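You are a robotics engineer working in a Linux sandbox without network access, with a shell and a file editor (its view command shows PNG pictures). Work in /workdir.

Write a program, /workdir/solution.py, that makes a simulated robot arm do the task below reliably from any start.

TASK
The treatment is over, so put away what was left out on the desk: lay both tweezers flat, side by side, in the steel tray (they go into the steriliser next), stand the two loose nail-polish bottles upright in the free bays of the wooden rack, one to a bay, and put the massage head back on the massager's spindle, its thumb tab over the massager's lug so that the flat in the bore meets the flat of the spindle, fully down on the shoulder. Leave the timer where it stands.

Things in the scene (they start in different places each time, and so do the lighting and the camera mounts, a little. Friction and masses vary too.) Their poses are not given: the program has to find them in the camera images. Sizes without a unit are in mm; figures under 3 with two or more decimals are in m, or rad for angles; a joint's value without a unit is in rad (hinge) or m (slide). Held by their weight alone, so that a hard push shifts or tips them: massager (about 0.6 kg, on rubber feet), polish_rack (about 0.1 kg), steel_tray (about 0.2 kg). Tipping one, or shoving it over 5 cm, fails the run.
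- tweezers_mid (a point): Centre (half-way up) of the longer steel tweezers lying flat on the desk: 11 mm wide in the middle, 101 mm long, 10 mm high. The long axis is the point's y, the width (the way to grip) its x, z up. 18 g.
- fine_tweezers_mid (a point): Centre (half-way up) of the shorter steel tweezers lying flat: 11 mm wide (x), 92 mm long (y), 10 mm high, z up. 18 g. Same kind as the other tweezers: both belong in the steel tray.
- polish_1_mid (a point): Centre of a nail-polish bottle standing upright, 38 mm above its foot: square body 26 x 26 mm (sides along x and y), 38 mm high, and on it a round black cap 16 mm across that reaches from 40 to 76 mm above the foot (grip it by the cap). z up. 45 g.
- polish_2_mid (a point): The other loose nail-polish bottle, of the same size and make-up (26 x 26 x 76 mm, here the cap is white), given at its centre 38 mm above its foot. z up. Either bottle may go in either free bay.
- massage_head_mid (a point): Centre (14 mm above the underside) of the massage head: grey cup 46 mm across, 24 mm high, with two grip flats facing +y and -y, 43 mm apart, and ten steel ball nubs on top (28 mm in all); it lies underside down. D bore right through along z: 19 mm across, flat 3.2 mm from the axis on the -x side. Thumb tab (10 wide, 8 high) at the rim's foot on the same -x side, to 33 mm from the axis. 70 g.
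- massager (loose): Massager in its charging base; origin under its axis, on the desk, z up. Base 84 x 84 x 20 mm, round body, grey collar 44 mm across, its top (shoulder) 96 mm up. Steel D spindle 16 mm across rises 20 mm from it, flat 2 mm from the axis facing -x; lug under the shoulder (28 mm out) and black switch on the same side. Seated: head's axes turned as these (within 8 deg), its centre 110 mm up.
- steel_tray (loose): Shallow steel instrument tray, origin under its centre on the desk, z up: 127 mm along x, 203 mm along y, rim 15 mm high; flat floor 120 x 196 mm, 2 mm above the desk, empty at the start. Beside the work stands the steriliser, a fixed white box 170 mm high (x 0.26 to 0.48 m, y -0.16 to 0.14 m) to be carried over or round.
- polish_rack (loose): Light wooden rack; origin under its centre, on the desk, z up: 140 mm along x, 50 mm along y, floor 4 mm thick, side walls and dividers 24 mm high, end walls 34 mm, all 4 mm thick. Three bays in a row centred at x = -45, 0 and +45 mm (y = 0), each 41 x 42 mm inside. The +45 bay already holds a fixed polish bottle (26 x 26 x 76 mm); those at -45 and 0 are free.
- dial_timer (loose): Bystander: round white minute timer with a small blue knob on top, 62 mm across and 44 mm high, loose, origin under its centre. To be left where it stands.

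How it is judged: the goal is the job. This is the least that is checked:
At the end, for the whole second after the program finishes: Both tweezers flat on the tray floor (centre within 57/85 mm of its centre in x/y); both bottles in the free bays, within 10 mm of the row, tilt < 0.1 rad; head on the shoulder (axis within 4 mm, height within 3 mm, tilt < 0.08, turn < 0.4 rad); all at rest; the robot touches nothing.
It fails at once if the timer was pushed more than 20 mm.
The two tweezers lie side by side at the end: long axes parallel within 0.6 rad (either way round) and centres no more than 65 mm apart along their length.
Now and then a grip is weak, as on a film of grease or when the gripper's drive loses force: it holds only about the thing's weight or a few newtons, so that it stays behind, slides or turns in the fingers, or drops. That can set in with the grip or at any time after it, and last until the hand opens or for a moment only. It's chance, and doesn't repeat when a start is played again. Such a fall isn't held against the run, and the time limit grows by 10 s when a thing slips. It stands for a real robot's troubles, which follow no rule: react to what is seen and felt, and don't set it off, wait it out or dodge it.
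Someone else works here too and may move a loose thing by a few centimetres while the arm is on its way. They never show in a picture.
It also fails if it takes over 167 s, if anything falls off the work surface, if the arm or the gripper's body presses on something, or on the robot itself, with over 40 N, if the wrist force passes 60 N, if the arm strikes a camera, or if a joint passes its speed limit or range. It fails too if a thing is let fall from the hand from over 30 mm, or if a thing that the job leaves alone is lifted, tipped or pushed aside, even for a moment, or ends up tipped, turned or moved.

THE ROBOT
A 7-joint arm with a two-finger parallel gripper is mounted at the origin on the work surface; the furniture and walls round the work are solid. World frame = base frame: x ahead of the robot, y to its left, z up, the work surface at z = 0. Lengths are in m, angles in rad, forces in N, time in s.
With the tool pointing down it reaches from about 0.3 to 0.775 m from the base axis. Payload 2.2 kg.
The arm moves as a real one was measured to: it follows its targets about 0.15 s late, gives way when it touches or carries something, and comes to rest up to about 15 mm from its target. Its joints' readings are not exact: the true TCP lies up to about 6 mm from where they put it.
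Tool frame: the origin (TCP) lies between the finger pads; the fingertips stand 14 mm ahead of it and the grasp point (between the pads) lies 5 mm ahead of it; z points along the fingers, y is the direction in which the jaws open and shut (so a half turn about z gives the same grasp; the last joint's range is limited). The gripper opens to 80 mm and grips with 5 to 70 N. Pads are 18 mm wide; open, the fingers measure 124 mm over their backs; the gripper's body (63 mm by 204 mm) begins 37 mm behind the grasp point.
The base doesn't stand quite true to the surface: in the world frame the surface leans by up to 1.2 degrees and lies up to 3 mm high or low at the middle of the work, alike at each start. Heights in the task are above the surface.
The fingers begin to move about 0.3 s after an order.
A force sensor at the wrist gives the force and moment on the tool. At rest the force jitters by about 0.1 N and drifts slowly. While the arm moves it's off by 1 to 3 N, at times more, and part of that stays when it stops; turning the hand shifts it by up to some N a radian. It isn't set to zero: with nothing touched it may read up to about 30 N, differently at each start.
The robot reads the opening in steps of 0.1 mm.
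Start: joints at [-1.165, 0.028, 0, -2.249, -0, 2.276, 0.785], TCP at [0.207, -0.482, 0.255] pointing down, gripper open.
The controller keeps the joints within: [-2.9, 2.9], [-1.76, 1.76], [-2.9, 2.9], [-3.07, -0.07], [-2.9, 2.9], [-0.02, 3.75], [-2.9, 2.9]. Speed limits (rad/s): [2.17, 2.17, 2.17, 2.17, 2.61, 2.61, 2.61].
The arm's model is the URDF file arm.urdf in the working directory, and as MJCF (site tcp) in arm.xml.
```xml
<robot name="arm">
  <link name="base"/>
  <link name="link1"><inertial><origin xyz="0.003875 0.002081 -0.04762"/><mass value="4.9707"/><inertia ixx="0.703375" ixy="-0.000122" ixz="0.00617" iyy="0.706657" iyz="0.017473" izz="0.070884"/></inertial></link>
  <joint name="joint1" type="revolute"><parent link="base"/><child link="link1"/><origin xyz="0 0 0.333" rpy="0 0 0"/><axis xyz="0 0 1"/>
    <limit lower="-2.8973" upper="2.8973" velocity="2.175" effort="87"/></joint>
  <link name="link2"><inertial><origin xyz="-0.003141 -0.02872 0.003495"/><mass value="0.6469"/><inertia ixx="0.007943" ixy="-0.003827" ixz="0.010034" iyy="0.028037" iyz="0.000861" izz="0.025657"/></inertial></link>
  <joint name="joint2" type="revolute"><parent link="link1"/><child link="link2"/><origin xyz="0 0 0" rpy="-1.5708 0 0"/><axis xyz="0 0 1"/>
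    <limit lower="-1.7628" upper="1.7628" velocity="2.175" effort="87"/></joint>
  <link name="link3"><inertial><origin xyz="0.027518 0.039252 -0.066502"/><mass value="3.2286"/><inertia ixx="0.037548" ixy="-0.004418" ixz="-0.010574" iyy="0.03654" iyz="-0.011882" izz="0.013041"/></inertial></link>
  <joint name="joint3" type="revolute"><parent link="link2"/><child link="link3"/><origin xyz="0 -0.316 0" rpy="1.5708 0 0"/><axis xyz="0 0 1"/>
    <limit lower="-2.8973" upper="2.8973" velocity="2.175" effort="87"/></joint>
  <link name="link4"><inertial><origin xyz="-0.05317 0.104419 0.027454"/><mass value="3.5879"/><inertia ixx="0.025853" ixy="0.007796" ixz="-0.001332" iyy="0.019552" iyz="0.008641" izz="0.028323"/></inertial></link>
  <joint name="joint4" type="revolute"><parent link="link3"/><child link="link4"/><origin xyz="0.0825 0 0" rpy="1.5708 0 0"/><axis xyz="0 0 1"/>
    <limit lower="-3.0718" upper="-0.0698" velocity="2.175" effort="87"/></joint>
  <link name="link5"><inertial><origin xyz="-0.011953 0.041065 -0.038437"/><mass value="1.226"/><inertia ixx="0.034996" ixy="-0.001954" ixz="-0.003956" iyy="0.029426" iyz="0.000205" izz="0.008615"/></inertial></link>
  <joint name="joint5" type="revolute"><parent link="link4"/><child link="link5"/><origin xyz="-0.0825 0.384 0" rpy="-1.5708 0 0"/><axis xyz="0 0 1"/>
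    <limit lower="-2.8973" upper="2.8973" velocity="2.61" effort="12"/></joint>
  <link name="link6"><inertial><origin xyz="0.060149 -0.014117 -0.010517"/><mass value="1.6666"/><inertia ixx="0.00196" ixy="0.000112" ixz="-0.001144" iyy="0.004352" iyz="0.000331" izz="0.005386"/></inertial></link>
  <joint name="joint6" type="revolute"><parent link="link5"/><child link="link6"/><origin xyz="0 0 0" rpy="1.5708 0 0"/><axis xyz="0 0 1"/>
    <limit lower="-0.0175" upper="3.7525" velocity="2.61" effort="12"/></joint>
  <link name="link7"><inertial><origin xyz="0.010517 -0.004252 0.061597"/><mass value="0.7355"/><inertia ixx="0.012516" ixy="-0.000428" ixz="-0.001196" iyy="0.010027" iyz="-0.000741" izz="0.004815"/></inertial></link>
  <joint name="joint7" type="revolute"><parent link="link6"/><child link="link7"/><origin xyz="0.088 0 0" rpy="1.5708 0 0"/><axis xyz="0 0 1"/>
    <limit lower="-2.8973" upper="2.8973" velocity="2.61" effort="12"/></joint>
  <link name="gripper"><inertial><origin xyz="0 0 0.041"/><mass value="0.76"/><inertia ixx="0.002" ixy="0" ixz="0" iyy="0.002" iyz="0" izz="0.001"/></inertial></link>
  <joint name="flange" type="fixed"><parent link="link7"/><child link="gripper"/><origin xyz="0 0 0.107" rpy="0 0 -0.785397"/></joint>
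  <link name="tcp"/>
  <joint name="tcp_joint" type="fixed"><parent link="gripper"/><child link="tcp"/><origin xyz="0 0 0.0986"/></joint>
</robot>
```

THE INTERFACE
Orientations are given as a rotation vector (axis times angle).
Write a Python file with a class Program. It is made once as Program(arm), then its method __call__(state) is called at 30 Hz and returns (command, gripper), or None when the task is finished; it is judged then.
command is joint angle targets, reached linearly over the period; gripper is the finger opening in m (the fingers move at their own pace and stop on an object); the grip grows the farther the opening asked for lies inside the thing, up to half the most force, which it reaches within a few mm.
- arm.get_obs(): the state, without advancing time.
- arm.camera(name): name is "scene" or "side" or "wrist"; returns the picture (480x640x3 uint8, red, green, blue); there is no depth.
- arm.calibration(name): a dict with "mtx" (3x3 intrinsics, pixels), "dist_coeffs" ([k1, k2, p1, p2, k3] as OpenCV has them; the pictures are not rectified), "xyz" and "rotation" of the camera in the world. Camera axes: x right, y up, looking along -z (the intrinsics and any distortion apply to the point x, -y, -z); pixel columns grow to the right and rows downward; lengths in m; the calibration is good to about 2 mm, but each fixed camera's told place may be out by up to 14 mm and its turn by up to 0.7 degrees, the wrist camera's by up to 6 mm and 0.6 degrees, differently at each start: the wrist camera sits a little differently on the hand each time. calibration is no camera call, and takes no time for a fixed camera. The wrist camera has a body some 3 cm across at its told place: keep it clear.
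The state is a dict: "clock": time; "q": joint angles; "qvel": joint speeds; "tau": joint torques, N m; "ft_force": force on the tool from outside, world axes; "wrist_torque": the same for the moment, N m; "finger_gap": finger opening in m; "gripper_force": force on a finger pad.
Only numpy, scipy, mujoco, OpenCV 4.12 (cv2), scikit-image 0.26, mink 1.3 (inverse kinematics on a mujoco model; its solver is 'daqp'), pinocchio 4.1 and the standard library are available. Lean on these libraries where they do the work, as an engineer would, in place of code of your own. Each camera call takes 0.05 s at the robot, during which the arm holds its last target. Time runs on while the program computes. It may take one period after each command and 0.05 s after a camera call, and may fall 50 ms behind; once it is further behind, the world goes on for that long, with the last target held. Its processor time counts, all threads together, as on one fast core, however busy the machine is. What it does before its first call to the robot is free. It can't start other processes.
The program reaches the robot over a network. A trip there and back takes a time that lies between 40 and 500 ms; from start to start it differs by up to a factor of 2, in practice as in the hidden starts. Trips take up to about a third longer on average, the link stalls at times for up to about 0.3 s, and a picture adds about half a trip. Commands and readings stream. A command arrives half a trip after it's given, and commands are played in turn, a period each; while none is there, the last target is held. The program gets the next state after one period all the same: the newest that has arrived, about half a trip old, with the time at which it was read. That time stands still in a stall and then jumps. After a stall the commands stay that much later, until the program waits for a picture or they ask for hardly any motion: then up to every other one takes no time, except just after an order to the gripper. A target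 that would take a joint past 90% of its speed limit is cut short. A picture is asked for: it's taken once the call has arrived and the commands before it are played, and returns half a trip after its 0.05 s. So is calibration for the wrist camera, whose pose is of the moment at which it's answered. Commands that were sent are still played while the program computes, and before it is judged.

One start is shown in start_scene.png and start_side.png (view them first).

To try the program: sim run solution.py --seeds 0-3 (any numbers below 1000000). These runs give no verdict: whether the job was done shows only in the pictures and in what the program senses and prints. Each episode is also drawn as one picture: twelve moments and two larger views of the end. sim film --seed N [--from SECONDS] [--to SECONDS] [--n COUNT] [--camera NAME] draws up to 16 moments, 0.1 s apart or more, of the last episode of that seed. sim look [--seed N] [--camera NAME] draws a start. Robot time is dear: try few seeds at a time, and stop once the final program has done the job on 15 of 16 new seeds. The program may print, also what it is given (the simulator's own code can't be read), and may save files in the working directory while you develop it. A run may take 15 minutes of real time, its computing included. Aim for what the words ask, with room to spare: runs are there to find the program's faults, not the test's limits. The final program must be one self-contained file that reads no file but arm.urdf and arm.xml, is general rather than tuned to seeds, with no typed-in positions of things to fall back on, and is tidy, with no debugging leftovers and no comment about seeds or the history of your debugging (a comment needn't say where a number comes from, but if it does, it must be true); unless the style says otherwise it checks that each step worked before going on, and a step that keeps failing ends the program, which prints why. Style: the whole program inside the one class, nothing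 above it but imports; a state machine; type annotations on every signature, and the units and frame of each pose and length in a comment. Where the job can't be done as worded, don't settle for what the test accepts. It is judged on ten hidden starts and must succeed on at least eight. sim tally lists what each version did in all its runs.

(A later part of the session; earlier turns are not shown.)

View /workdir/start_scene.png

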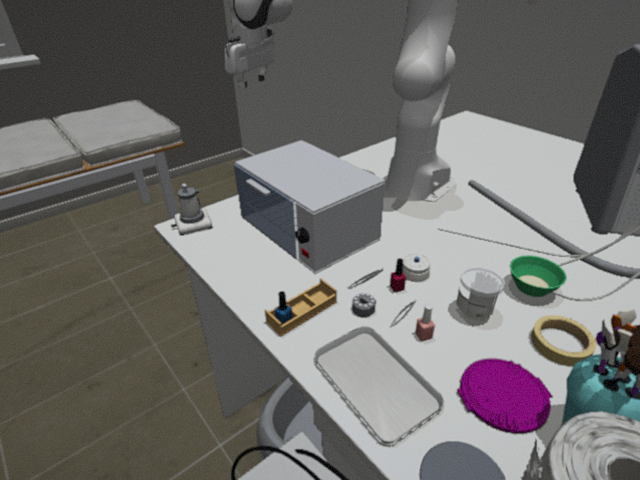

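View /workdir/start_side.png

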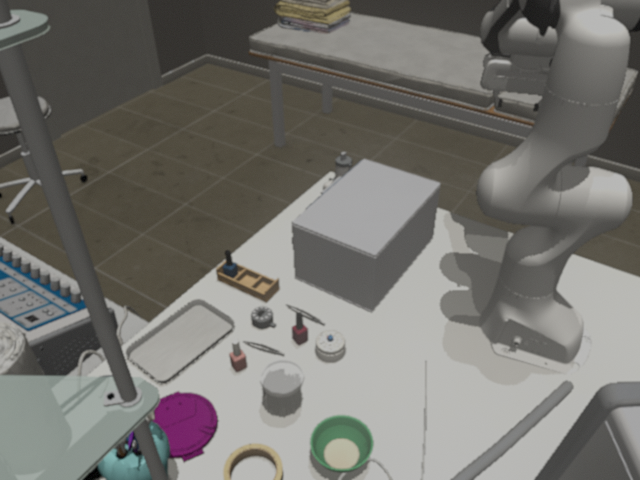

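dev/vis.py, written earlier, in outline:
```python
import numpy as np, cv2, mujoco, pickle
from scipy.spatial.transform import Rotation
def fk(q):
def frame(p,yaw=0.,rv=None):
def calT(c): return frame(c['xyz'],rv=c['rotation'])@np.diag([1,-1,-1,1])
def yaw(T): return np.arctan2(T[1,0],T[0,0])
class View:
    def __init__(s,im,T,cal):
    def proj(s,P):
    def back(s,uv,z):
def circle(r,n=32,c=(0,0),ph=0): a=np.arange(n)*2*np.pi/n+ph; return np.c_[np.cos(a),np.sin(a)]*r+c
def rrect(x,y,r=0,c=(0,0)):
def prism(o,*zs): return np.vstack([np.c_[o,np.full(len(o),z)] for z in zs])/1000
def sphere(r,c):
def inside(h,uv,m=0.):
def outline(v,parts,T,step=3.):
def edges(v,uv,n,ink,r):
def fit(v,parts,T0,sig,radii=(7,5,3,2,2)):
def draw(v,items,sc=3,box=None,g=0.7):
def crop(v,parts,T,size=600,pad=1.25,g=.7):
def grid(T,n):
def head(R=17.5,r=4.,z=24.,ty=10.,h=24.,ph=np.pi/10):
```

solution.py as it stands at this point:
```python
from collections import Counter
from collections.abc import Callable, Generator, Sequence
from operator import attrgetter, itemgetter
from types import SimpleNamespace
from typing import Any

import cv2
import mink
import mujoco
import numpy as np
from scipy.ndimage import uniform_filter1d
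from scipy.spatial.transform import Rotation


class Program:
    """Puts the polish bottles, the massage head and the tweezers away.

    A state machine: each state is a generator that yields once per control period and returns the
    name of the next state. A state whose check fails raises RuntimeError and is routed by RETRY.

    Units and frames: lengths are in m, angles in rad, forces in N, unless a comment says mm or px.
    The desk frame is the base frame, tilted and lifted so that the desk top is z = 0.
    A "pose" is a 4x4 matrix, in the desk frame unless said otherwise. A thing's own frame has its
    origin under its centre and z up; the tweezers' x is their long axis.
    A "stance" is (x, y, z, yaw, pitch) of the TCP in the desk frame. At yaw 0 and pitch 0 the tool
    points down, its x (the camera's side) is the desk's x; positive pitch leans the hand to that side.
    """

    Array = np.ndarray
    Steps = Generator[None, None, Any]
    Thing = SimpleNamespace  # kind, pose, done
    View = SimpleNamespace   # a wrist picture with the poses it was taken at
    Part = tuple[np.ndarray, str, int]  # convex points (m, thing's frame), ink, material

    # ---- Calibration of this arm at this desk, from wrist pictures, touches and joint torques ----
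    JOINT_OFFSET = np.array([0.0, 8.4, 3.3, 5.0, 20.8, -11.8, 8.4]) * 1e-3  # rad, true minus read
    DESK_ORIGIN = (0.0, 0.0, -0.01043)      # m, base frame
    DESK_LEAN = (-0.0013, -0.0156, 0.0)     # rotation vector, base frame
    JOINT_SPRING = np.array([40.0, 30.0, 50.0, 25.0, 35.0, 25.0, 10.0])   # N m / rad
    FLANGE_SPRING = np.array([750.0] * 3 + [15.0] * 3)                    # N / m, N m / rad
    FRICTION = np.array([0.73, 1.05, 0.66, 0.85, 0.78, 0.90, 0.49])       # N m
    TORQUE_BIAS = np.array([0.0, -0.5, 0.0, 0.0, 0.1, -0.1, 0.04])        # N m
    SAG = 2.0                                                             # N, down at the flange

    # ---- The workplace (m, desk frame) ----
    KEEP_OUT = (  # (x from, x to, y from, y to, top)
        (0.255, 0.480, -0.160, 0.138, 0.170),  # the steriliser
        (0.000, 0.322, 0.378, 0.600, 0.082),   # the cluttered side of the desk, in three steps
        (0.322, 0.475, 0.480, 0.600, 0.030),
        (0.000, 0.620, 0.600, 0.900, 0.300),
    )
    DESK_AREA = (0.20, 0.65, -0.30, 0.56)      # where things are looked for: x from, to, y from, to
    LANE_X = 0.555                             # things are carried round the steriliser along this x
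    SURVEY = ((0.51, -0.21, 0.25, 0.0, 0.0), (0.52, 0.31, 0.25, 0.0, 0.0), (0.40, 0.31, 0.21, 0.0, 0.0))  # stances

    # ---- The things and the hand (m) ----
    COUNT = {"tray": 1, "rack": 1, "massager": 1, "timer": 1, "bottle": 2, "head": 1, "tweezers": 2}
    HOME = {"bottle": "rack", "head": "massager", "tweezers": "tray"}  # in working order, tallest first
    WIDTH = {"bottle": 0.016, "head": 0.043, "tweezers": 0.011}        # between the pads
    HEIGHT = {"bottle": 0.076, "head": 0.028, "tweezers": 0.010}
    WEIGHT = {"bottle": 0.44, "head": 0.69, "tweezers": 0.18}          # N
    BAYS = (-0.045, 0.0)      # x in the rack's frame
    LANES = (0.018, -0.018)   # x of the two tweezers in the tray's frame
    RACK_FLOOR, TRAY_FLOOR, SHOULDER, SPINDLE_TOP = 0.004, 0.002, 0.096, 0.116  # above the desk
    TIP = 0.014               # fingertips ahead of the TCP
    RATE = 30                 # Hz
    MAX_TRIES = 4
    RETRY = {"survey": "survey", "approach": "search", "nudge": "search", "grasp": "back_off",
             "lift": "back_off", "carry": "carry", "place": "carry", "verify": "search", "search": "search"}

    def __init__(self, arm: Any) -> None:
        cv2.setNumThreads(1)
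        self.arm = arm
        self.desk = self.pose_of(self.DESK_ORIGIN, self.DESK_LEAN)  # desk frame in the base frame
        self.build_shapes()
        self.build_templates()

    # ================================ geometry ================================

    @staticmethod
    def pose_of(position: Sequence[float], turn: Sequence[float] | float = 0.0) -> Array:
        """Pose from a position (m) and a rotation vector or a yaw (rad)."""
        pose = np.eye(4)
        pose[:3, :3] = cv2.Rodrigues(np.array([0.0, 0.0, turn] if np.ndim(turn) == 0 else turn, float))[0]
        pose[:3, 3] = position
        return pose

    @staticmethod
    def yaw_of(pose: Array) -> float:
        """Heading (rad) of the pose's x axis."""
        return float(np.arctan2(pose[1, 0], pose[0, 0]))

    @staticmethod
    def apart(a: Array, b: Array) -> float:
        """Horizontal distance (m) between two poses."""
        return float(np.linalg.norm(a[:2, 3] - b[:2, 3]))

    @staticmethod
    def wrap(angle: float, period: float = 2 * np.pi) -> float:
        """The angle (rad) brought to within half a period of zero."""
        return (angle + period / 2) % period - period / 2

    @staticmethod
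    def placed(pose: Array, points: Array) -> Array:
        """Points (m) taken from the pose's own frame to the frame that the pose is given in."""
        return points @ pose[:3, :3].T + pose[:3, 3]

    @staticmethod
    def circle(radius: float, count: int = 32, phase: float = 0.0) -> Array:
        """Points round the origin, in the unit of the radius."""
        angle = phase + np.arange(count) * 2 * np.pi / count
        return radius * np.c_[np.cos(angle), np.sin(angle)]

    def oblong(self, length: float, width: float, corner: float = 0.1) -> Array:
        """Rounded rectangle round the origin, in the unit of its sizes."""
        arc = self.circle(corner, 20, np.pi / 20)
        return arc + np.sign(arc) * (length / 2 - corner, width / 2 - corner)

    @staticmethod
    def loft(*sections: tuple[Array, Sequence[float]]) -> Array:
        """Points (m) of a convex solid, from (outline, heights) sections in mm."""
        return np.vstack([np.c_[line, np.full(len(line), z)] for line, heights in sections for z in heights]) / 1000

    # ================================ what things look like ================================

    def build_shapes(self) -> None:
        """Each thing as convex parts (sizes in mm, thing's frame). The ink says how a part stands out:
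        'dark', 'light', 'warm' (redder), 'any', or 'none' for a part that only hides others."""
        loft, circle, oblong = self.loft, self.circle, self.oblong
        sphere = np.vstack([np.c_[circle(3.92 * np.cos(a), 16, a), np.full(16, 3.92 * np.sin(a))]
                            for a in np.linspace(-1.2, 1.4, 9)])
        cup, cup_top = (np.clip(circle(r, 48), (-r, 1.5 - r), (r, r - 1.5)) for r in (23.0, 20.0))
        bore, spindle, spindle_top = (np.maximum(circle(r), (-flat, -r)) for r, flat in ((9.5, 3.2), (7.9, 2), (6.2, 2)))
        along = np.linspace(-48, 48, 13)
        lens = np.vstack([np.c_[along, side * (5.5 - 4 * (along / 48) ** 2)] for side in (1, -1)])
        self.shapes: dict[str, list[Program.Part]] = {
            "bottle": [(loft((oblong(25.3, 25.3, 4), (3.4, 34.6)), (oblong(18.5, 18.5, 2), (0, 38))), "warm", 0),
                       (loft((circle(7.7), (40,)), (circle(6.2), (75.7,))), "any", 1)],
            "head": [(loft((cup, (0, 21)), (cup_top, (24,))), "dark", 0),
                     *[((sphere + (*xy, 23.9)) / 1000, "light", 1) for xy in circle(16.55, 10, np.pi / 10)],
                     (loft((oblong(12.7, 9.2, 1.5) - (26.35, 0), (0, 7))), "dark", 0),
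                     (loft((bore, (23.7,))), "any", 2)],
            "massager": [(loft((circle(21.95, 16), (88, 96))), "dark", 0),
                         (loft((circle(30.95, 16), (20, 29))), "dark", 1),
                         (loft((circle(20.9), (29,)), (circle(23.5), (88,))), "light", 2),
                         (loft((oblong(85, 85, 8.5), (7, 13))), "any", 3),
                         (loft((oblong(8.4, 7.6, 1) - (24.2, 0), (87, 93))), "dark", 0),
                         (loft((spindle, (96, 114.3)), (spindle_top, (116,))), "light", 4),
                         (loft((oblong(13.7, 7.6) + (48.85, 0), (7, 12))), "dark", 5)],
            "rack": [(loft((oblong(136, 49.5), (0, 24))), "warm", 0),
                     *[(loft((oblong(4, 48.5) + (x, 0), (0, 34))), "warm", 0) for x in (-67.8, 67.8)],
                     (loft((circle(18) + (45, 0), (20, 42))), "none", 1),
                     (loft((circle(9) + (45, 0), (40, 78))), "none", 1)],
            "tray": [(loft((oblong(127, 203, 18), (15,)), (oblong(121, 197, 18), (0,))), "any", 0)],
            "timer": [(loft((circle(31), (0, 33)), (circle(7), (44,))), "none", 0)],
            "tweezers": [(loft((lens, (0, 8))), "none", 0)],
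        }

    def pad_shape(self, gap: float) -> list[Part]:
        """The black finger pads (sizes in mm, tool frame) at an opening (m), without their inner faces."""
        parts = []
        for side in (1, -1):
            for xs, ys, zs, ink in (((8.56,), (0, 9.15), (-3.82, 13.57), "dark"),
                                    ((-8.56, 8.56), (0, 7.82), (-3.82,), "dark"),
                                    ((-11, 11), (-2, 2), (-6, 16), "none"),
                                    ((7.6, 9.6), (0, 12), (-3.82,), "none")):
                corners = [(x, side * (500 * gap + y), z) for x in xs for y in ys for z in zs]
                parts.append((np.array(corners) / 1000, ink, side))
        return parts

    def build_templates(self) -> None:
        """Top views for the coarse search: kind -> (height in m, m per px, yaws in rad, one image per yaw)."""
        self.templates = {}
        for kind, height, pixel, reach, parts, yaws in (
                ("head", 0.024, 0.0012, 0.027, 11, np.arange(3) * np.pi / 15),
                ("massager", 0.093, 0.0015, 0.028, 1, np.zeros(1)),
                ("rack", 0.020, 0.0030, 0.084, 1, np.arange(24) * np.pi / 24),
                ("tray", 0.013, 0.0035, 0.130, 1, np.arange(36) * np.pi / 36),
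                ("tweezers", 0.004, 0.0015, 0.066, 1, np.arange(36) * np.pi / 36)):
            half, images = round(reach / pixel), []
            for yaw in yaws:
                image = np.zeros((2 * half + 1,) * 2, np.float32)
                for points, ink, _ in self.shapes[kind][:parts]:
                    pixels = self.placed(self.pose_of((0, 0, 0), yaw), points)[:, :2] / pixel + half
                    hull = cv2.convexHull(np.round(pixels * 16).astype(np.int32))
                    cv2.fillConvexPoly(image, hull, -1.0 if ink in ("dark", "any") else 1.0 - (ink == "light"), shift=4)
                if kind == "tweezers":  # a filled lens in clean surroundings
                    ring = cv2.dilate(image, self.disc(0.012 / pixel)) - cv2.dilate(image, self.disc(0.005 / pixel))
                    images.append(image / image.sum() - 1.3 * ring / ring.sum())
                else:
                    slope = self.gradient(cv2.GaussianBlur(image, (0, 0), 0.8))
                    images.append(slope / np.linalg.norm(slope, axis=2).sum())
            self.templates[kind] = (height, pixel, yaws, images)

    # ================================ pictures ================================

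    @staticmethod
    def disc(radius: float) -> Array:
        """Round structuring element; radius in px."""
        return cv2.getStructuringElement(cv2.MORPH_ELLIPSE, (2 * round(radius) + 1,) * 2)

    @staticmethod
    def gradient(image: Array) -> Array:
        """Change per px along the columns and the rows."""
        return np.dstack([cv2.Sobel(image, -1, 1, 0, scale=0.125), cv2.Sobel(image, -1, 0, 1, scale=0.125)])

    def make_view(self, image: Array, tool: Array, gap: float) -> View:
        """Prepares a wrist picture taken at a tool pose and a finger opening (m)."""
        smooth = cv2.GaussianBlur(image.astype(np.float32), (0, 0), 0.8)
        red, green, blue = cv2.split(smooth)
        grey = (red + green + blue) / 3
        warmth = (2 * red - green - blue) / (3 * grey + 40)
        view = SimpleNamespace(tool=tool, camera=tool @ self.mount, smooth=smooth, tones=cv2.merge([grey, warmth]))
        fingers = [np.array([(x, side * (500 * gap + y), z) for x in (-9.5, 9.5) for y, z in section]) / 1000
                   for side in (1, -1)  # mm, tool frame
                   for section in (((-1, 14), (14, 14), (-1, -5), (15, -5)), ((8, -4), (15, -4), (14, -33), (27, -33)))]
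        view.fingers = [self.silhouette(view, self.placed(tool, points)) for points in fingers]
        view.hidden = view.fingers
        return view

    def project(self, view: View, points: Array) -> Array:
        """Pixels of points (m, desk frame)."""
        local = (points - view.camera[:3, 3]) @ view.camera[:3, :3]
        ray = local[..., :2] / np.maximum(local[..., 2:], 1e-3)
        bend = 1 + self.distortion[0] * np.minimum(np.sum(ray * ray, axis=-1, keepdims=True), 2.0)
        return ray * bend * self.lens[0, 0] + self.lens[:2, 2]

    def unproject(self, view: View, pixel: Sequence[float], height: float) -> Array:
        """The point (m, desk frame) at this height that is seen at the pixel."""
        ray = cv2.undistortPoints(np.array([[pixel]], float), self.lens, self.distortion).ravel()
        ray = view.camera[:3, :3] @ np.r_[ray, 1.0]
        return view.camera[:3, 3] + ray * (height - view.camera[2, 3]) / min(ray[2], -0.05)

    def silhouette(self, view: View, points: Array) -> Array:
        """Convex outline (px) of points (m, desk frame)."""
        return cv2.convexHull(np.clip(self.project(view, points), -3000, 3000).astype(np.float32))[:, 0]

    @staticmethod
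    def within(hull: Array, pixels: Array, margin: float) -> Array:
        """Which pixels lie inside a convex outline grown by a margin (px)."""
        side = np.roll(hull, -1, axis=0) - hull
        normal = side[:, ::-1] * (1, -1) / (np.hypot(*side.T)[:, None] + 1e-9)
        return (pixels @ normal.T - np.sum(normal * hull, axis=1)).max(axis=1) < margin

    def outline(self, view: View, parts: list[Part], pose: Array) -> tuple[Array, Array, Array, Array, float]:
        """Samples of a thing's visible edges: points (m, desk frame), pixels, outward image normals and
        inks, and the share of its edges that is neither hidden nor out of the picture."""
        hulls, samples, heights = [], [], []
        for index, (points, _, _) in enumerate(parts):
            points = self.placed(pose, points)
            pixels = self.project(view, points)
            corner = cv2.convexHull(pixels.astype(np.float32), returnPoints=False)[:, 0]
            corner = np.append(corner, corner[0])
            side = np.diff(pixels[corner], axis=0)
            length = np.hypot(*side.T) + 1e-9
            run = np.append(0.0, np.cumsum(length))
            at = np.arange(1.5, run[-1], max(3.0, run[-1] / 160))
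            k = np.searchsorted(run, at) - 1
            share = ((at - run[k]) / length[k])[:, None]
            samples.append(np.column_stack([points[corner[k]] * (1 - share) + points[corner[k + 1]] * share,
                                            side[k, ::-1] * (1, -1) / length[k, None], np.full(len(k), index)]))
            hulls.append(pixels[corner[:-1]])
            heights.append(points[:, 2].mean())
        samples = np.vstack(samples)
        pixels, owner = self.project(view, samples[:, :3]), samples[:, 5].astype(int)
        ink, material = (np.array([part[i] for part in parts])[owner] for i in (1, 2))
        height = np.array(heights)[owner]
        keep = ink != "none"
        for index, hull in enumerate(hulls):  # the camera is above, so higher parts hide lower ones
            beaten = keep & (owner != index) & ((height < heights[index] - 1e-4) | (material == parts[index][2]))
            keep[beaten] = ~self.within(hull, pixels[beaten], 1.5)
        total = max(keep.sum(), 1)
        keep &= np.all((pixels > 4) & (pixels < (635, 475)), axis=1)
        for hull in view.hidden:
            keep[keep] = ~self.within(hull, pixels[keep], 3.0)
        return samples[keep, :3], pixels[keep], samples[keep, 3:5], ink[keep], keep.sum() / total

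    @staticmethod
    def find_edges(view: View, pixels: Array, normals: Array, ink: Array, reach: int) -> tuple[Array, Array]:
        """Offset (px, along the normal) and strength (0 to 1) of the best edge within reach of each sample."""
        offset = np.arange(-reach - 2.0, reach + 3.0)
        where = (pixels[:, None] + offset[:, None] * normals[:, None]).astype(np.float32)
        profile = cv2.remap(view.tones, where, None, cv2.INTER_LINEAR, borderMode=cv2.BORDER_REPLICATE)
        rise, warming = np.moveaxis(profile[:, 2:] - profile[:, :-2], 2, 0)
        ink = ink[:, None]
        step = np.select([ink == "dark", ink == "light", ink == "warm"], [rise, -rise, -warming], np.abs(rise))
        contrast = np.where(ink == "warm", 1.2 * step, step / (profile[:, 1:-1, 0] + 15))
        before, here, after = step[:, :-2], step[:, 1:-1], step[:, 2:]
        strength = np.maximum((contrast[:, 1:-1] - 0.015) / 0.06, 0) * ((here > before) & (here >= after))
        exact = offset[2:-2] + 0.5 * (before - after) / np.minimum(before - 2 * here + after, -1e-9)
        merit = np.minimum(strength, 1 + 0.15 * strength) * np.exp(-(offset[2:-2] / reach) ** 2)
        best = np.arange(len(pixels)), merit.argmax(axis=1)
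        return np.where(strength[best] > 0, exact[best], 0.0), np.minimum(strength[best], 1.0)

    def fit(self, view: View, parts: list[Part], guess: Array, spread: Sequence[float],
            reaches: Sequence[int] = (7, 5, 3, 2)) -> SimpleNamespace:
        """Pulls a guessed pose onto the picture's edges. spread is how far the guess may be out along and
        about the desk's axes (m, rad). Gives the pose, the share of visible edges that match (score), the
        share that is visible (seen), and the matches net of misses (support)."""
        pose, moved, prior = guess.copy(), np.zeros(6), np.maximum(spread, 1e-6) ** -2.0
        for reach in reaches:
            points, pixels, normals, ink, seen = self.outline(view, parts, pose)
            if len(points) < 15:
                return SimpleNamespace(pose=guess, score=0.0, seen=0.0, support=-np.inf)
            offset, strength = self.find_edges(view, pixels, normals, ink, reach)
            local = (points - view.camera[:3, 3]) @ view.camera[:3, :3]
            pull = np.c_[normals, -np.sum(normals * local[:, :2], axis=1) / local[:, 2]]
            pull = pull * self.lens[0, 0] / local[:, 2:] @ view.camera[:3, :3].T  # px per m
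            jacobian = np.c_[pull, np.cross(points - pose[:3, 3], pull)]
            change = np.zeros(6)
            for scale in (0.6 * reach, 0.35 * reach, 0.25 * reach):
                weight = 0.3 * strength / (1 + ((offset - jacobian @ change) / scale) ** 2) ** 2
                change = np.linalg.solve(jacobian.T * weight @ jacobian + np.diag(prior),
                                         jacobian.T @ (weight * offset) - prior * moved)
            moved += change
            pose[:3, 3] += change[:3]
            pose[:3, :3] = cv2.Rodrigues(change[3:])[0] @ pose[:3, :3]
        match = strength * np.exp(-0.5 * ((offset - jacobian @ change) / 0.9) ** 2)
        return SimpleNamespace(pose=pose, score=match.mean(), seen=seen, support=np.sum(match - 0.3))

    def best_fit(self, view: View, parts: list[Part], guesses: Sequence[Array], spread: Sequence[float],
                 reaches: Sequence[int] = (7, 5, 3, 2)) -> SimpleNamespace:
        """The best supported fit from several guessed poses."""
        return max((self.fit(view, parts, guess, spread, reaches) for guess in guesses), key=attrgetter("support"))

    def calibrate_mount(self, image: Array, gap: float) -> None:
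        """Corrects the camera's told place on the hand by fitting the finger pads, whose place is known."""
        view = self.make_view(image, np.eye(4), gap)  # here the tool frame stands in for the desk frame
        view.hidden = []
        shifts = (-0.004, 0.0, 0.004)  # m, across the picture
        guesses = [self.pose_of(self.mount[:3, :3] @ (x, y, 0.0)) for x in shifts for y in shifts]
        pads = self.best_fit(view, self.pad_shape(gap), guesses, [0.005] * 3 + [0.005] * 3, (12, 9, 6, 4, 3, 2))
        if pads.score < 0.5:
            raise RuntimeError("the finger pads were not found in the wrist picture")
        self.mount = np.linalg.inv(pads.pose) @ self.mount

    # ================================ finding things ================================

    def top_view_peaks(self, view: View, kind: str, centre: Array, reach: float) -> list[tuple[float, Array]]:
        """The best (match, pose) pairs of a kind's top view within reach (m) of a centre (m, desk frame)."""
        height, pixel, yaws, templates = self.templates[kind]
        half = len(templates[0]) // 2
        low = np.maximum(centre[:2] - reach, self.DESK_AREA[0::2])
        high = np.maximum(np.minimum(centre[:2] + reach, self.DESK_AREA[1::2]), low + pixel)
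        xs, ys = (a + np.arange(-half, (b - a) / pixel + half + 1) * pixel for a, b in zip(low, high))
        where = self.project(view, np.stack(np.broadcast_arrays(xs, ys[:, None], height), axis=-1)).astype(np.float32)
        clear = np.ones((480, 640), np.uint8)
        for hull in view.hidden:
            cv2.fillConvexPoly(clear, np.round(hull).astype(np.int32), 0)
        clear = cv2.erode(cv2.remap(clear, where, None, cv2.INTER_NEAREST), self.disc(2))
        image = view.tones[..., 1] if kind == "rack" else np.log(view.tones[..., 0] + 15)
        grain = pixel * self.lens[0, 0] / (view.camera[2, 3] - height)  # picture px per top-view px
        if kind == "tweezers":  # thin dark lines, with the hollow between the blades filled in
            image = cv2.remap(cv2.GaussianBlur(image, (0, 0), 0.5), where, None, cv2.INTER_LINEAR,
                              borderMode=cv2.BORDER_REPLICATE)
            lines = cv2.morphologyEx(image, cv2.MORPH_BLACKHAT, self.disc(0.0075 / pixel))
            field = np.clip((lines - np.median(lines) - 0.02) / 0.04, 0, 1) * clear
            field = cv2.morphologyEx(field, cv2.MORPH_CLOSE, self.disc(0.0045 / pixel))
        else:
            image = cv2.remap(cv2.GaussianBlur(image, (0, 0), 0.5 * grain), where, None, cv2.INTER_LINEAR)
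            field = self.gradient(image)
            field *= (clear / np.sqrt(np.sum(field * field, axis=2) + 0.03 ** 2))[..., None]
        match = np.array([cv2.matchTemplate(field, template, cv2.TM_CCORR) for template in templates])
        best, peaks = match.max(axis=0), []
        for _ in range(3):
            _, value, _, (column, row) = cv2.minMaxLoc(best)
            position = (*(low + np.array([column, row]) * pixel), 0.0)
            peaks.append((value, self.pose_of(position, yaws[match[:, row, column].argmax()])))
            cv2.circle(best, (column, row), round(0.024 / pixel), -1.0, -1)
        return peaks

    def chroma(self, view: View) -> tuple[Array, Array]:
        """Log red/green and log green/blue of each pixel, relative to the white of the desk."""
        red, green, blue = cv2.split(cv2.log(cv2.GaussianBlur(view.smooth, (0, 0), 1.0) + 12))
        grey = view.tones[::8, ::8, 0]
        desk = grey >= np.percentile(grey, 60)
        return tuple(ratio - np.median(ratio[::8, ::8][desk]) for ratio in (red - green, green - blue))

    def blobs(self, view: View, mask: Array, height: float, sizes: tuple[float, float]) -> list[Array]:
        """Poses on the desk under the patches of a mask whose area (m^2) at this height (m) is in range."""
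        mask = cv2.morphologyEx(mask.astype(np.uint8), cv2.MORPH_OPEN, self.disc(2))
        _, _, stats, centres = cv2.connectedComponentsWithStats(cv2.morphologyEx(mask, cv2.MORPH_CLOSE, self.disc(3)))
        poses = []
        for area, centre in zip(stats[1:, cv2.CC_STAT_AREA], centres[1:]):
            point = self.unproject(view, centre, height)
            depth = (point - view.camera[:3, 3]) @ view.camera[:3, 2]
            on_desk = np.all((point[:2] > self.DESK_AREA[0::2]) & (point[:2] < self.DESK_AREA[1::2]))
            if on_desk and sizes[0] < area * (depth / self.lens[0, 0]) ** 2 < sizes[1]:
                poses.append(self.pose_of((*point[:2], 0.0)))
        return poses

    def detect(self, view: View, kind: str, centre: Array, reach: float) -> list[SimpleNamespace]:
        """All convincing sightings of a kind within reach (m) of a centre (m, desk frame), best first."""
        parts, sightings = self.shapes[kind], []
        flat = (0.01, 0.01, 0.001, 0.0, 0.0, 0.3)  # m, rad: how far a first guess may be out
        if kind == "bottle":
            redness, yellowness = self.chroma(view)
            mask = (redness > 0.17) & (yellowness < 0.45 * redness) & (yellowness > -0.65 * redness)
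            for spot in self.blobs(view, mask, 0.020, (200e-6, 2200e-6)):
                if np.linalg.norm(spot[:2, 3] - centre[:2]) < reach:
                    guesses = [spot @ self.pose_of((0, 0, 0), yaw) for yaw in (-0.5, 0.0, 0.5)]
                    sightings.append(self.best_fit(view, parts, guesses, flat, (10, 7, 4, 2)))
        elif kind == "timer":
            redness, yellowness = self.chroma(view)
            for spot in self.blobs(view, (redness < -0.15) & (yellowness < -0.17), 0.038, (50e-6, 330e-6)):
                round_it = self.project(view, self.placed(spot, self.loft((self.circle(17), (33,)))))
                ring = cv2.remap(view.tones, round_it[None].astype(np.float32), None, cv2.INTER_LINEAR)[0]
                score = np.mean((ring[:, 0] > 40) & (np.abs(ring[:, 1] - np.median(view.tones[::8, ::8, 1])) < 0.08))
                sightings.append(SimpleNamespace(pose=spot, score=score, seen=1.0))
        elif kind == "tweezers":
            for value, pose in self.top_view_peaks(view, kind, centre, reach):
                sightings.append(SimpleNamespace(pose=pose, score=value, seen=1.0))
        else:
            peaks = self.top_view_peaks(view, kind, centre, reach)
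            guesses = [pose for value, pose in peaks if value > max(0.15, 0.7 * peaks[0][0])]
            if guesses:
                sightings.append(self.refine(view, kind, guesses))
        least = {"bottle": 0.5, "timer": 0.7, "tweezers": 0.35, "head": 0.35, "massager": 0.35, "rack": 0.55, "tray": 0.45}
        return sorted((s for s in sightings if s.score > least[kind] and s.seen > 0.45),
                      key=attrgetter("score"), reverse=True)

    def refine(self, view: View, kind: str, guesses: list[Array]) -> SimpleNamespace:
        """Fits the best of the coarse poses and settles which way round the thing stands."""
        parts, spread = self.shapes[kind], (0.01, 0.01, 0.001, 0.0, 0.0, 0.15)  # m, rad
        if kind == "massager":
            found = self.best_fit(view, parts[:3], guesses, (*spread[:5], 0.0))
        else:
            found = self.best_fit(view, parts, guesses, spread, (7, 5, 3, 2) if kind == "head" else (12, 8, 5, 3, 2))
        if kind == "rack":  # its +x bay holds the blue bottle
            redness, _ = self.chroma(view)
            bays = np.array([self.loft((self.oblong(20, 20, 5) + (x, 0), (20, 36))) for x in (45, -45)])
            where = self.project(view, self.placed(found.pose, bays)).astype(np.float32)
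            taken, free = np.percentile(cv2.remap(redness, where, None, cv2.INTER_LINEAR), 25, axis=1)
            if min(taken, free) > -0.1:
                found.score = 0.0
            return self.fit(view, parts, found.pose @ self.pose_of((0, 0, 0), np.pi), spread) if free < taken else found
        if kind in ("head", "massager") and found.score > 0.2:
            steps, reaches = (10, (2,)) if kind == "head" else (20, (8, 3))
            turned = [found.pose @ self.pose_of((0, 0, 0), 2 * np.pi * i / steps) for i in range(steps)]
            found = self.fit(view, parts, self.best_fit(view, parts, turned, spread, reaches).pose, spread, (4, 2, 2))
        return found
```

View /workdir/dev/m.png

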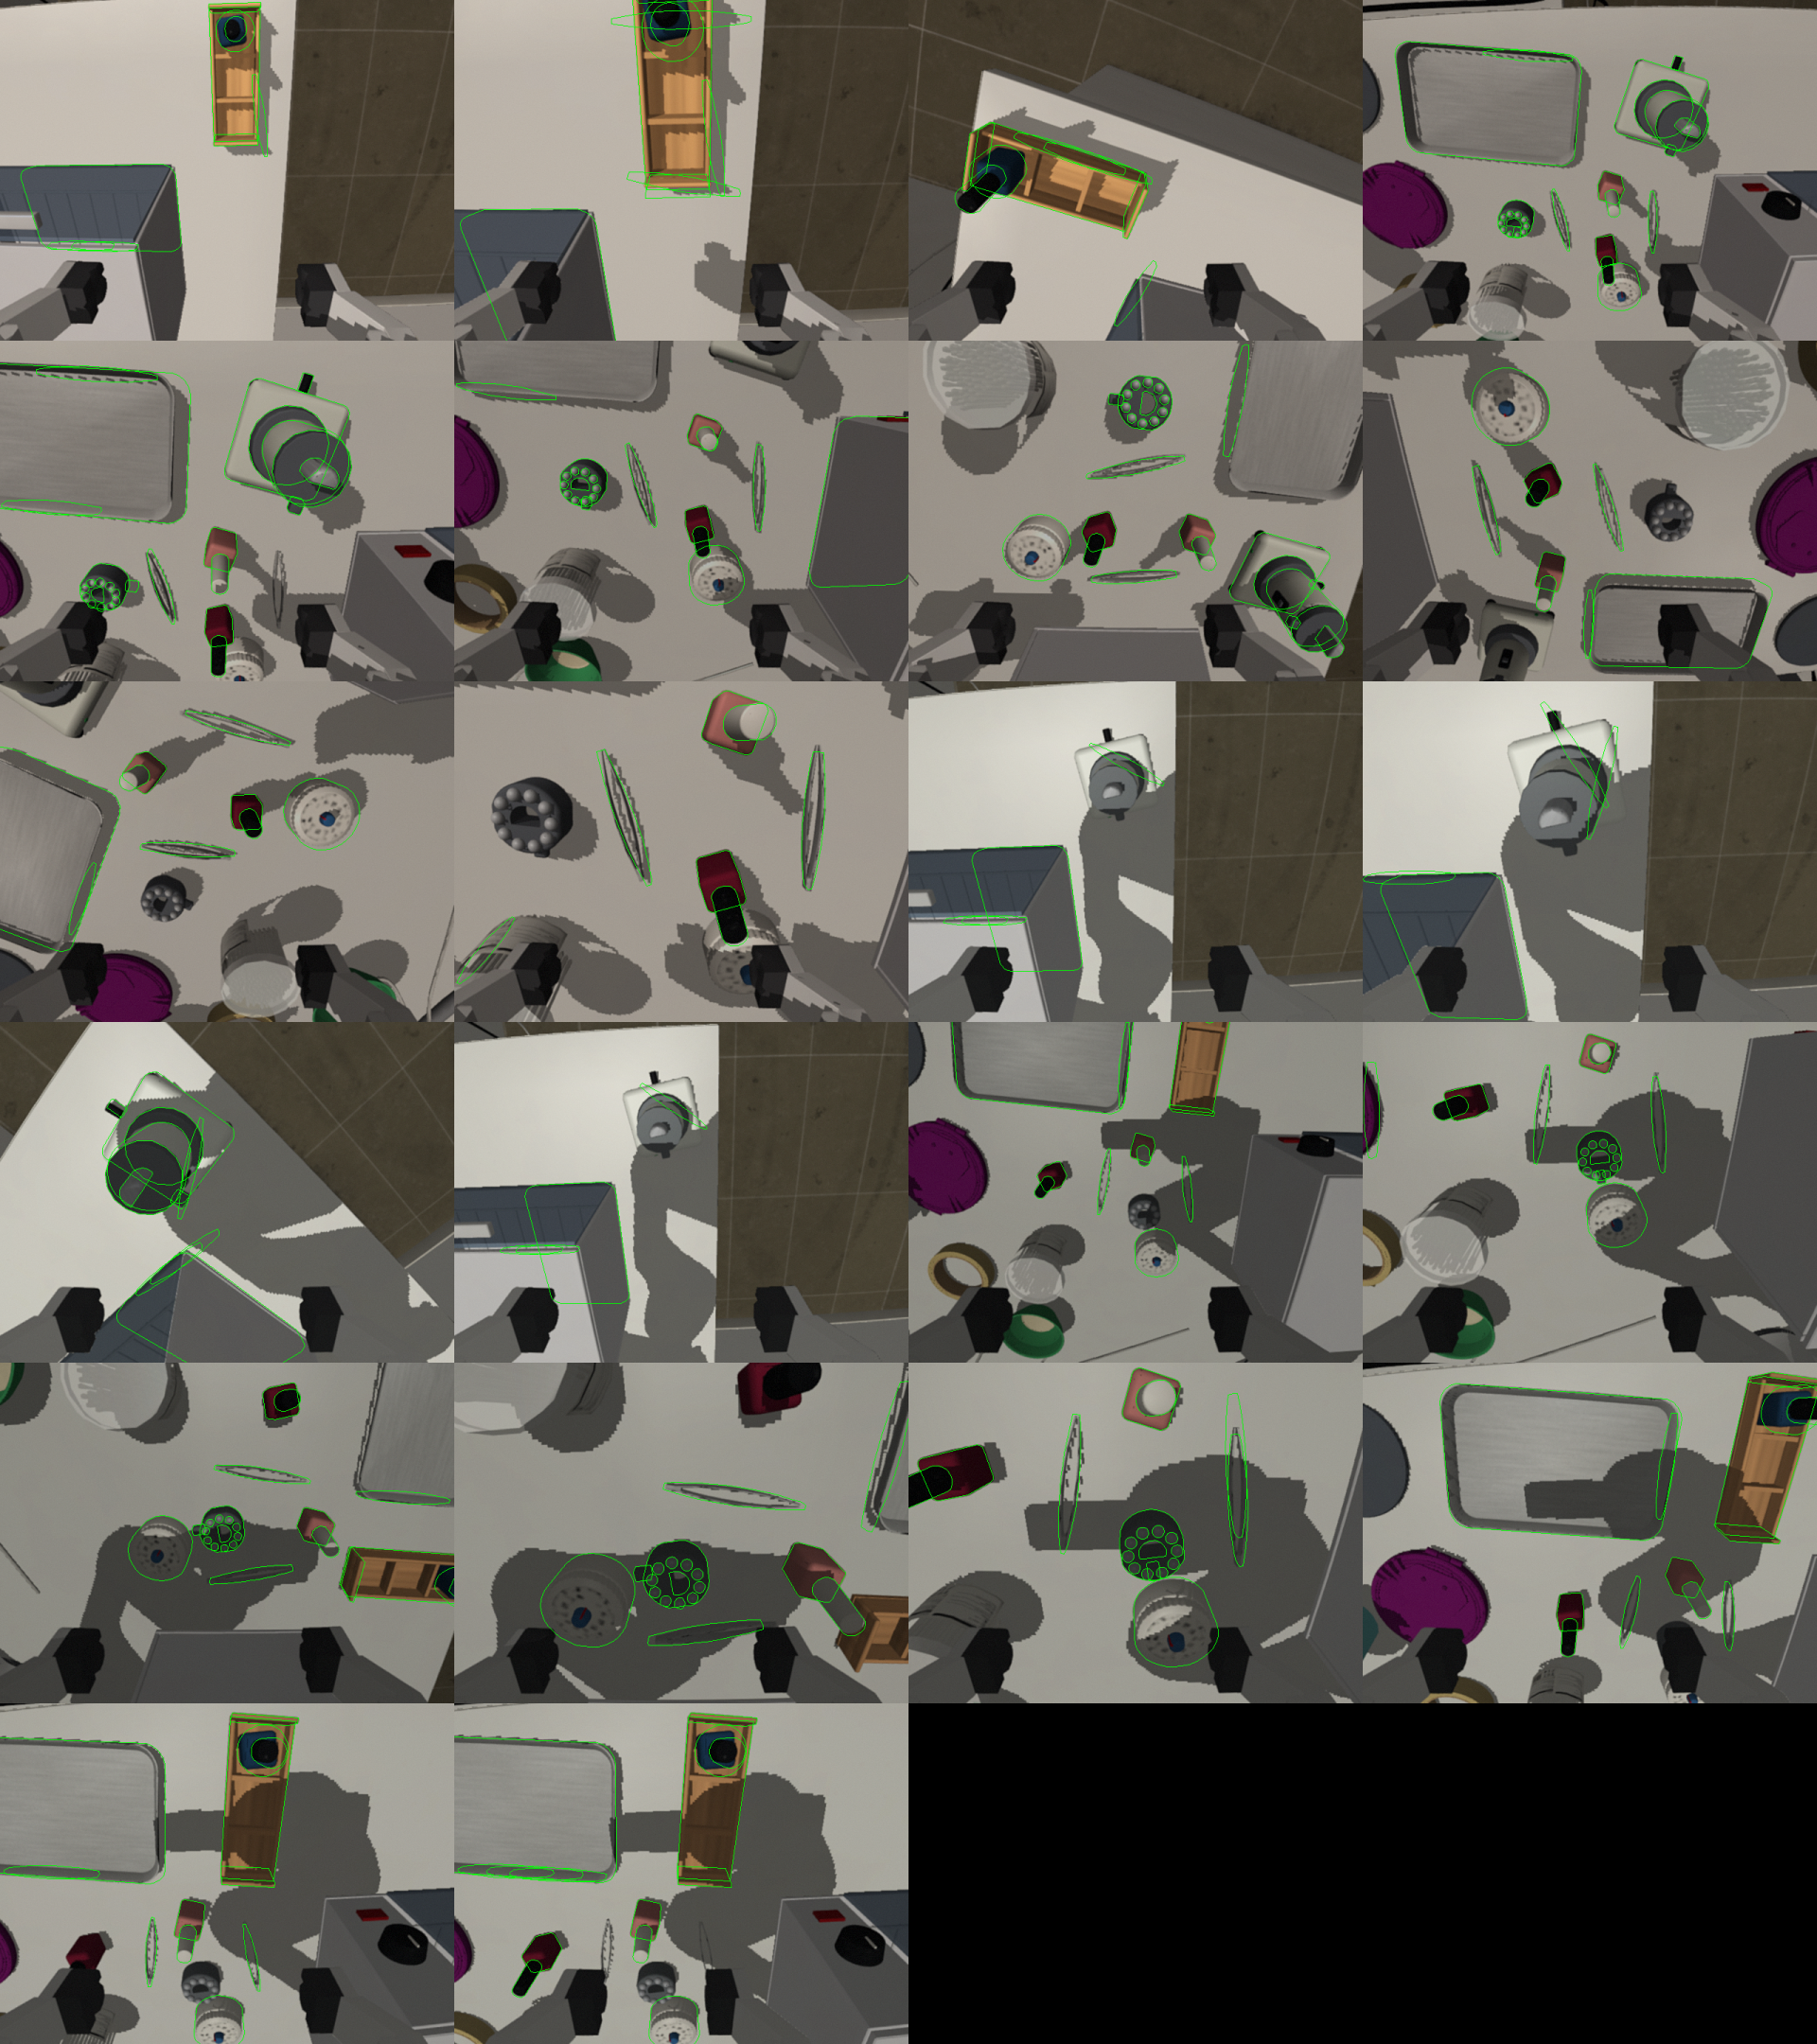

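```bash
cd /workdir && cat > dev/t2.py <<'E'
import sys,time; sys.path.insert(0,'dev'); sys.path.insert(0,'.')
import numpy as np,cv2,pickle
from vis import load,fk,grid,calT
from solution import Program
np.set_printoptions(precision=1,suppress=True,linewidth=200)
for n,cal_i,idx,tr in (('p2_11',(1,4,6),range(4,11),dict(head=(.396,.392,-.14),massager=(.543,.213,-.29))),('p1',(1,10,6),range(1,13),dict(head=(.3493,.274,.12),massager=(.544,-.229,.19)))):
    d,S,X,cal=load(n); P=Program(None); P.lens=cal['mtx']; P.distortion=cal['dist_coeffs']; P.mount=X.copy()
    P.calibrate_mount(np.mean([S[i]['im'] for i in cal_i],0),0.08); 
    for i in idx:
        v=P.make_view(S[i]['im'],np.linalg.inv(P.desk)@fk(S[i]['st']['q']+P.JOINT_OFFSET),S[i]['st']['finger_gap'])
        c=P.unproject(v,(320,220),0)
        for k,t in tr.items():
            T=P.pose_of((*t[:2],0),t[2]); f=P.fit(v,P.shapes[k],T,(.01,.01,.001,0,0,.1))
            if f.seen<.5: continue
            print(n,i,k,f'true {f.score:.2f}',[f'{a:.2f}@{P.apart(T,p)*1000:.0f}' for a,p in P.top_view_peaks(v,k,c,.25)],[f'{r.score:.2f} {P.apart(r.pose,T)*1000:.1f} {P.yaw_of(r.pose):.2f}' for r in P.detect(v,k,c,.25)])
E
OMP_NUM_THREADS=1 python dev/t2.py
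```

```text
p2_11 4 head true 0.62 ['0.43@1', '0.24@154', '0.24@348'] ['0.62 1.5 -0.13']
p2_11 4 massager true 0.70 ['0.76@177', '0.65@2', '0.49@167'] ['0.70 0.3 -0.29']
p2_11 5 head true 0.66 ['0.28@5', '0.23@133', '0.21@30'] ['0.48 0.9 1.41']
p2_11 5 massager true 0.68 ['0.66@1', '0.57@155', '0.47@153'] ['0.68 0.3 -0.28']
p2_11 6 head true 0.65 ['0.44@1', '0.23@98', '0.23@120'] ['0.66 0.6 -0.13']
p2_11 7 head true 0.66 ['0.59@2', '0.26@134', '0.26@147'] ['0.66 1.1 -0.14']
p2_11 7 massager true 0.53 ['0.67@65', '0.53@6', '0.51@232'] ['0.53 2.0 -0.29']
p2_11 8 head true 0.64 ['0.45@3', '0.25@135', '0.24@241'] []
p2_11 8 massager true 0.57 ['0.65@73', '0.54@238', '0.43@99'] []
p2_11 9 head true 0.62 ['0.39@3', '0.23@28', '0.22@124'] []
p2_11 10 head true 0.61 ['0.40@3', '0.24@138', '0.21@30'] []
p1 1 massager true 0.58 ['0.35@38', '0.35@99', '0.35@209'] []
p1 2 massager true 0.57 ['0.41@14', '0.37@33', '0.36@92'] []
p1 3 massager true 0.68 ['0.73@1', '0.49@25', '0.36@104'] ['0.61 0.5 0.13']
p1 4 massager true 0.60 ['0.40@270', '0.36@37', '0.35@100'] []
p1 5 head true 0.65 ['0.40@5', '0.25@234', '0.24@132'] []
p1 6 head true 0.86 ['0.59@2', '0.21@251', '0.21@149'] ['0.86 0.8 0.12']
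p1 7 head true 0.74 ['0.57@1', '0.25@138', '0.25@61'] ['0.74 0.9 0.12']
p1 8 head true 0.80 ['0.51@2', '0.21@85', '0.19@135'] ['0.80 0.4 0.12']
p1 9 head true 0.83 ['0.49@2', '0.22@64', '0.19@80'] ['0.83 0.4 0.12']
p1 11 head true 0.58 ['0.31@262', '0.30@7', '0.25@109'] []
p1 12 head true 0.58 ['0.31@262', '0.31@7', '0.24@220'] []
```

```bash
cd /workdir && python - <<'E'
s=open('solution.py').read()
a=s.index("    def build_templates"); b=s.index("    # ================================ pictures")
s=s[:a]+'''    def build_templates(self) -> None:
        """Top views for the coarse search: kind -> (m per px, yaws in rad, layers). A layer is a height (m)
        and, for each yaw, an image of the parts that lie at about that height."""
        self.templates = {}
        for kind, pixel, radius, yaws, slices in (
                ("head", 0.0012, 0.024, np.arange(4) * np.pi / 20, {0.024: slice(1, 11)}),
                ("massager", 0.0015, 0.036, np.zeros(1), {0.094: slice(0, 1), 0.025: slice(1, 2)}),
                ("rack", 0.0030, 0.084, np.arange(24) * np.pi / 24, {0.020: slice(1)}),
                ("tray", 0.0035, 0.130, np.arange(36) * np.pi / 36, {0.013: slice(1)}),
                ("tweezers", 0.0015, 0.066, np.arange(36) * np.pi / 36, {0.004: slice(1)})):
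            layers = [(height, [self.template(kind, self.shapes[kind][parts], yaw, pixel, radius) for yaw in yaws])
                      for height, parts in slices.items()]
            self.templates[kind] = (pixel, yaws, layers)

    def template(self, kind: str, parts: list[Part], yaw: float, pixel: float, radius: float) -> Array:
        """Matched filter for the parts seen from above at a yaw (rad); m per px and half its size (m)."""
        half = round(radius / pixel)
        image = np.zeros((2 * half + 1,) * 2, np.float32)
        for points, _, _ in parts:
            pixels = self.placed(self.pose_of((0, 0, 0), yaw), points)[:, :2] / pixel + half
            cv2.fillConvexPoly(image, cv2.convexHull(np.round(pixels * 16).astype(np.int32)), 1.0, shift=4)
        if kind == "tweezers":  # a filled lens in clean surroundings
            ring = cv2.dilate(image, self.disc(0.012 / pixel)) - cv2.dilate(image, self.disc(0.005 / pixel))
            return image / image.sum() - 1.3 * ring / ring.sum()
        edges = self.edge_field(cv2.GaussianBlur(image, (0, 0), 0.7), kind, 0.3)
        return edges / np.linalg.norm(edges, axis=2).sum()

'''+s[b:]
a=s.index("    @staticmethod\n    def gradient"); b=s.index("    def make_view")
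s=s[:a]+'''    @staticmethod
    def edge_field(image: Array, kind: str, knee: float) -> Array:
        """Gradient directions, saturating above the knee (per px). The tray and the massager may be lighter
        or darker than what is behind them, so for them the angle is doubled, which drops the sign."""
        slope = cv2.Sobel(image, -1, 1, 0, scale=0.125) + 1j * cv2.Sobel(image, -1, 0, 1, scale=0.125)
        slope /= np.hypot(np.abs(slope), knee)
        slope = slope * slope if kind in ("tray", "massager") else slope
        return np.dstack([slope.real, slope.imag]).astype(np.float32)

'''+s[b:]
a=s.index("        height, pixel, yaws, templates = self.templates[kind]"); b=s.index("        best, peaks = match.max")
s=s[:a]+'''        pixel, yaws, layers = self.templates[kind]
        half = len(layers[0][1][0]) // 2
        low = np.maximum(centre[:2] - reach, self.DESK_AREA[0::2])
        high = np.maximum(np.minimum(centre[:2] + reach, self.DESK_AREA[1::2]), low + pixel)
        xs, ys = (a + np.arange(-half, (b - a) / pixel + half + 1) * pixel for a, b in zip(low, high))
        visible = np.ones((480, 640), np.uint8)
        for hull in view.hidden:
            cv2.fillConvexPoly(visible, np.round(hull).astype(np.int32), 0)
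        picture = view.tones[..., 1] if kind == "rack" else np.log(view.tones[..., 0] + 15)
        grain = pixel * self.lens[0, 0] / (view.camera[2, 3] - layers[0][0])  # picture px per top-view px
        picture = cv2.GaussianBlur(picture, (0, 0), 0.5 if kind == "tweezers" else 0.4 * grain)
        match = 0.0
        for height, templates in layers:
            points = np.stack(np.broadcast_arrays(xs, ys[:, None], height), axis=-1)
            where = self.project(view, points).astype(np.float32)
            clear = cv2.erode(cv2.remap(visible, where, None, cv2.INTER_NEAREST), self.disc(2))
            image = cv2.remap(picture, where, None, cv2.INTER_LINEAR, borderMode=cv2.BORDER_REPLICATE)
            if kind == "tweezers":  # thin dark lines, with the hollow between the blades filled in
                lines = cv2.morphologyEx(image, cv2.MORPH_BLACKHAT, self.disc(0.0075 / pixel))
                field = np.clip((lines - np.median(lines) - 0.02) / 0.04, 0, 1) * clear
                field = cv2.morphologyEx(field, cv2.MORPH_CLOSE, self.disc(0.0045 / pixel))
            else:
                field = self.edge_field(image, kind, 0.025) * clear[..., None]
            match = match + np.array([cv2.matchTemplate(field, t, cv2.TM_CCORR) for t in templates]) / len(layers)
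'''+s[b:]
open('solution.py','w').write(s)
E
OMP_NUM_THREADS=1 python dev/t2.py
```

```text
p2_11 4 head true 0.62 ['0.59@1', '0.32@170', '0.30@184'] ['0.62 1.5 -0.13']
p2_11 4 massager true 0.70 ['0.57@0', '0.29@178', '0.28@30'] ['0.70 0.3 -0.29']
p2_11 5 head true 0.66 ['0.44@1', '0.31@185', '0.26@167'] ['0.66 1.1 -0.13']
p2_11 5 massager true 0.68 ['0.53@1', '0.31@29', '0.29@217'] ['0.68 0.3 -0.28']
p2_11 6 head true 0.65 ['0.55@1', '0.28@174', '0.27@167'] ['0.66 0.6 -0.13']
p2_11 7 head true 0.66 ['0.51@2', '0.33@191', '0.30@164'] ['0.66 1.1 -0.14']
p2_11 7 massager true 0.53 ['0.44@2', '0.37@229', '0.29@264'] ['0.53 2.0 -0.29']
p2_11 8 head true 0.64 ['0.40@5', '0.24@191', '0.24@172'] ['0.64 2.4 -0.14']
p2_11 8 massager true 0.57 ['0.32@264', '0.30@76', '0.28@4'] ['0.58 2.9 -0.28']
p2_11 9 head true 0.62 ['0.45@3', '0.30@188', '0.24@144'] ['0.62 1.8 -0.14']
p2_11 10 head true 0.61 ['0.48@2', '0.31@152', '0.26@132'] ['0.61 1.1 -0.14']
p1 1 massager true 0.58 ['0.57@1', '0.22@127', '0.20@172'] ['0.58 0.8 0.19']
p1 2 massager true 0.57 ['0.55@1', '0.37@24', '0.20@75'] ['0.44 0.2 0.27']
p1 3 massager true 0.68 ['0.55@1', '0.27@34', '0.18@76'] ['0.61 0.5 0.13']
p1 4 massager true 0.60 ['0.58@1', '0.23@127', '0.22@168'] ['0.60 0.8 0.19']
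p1 5 head true 0.65 ['0.48@2', '0.33@78', '0.24@180'] ['0.65 1.3 0.10']
p1 6 head true 0.86 ['0.56@2', '0.30@43', '0.28@160'] ['0.86 0.8 0.12']
p1 7 head true 0.74 ['0.64@1', '0.27@174', '0.26@217'] ['0.74 0.9 0.12']
p1 8 head true 0.80 ['0.60@1', '0.24@53', '0.22@141'] ['0.80 0.4 0.12']
p1 9 head true 0.83 ['0.53@1', '0.28@66', '0.26@38'] ['0.83 0.4 0.12']
p1 11 head true 0.58 ['0.55@4', '0.30@110', '0.29@150'] ['0.58 1.1 0.13']
p1 12 head true 0.58 ['0.56@4', '0.30@109', '0.28@150'] ['0.58 1.2 0.12']
```

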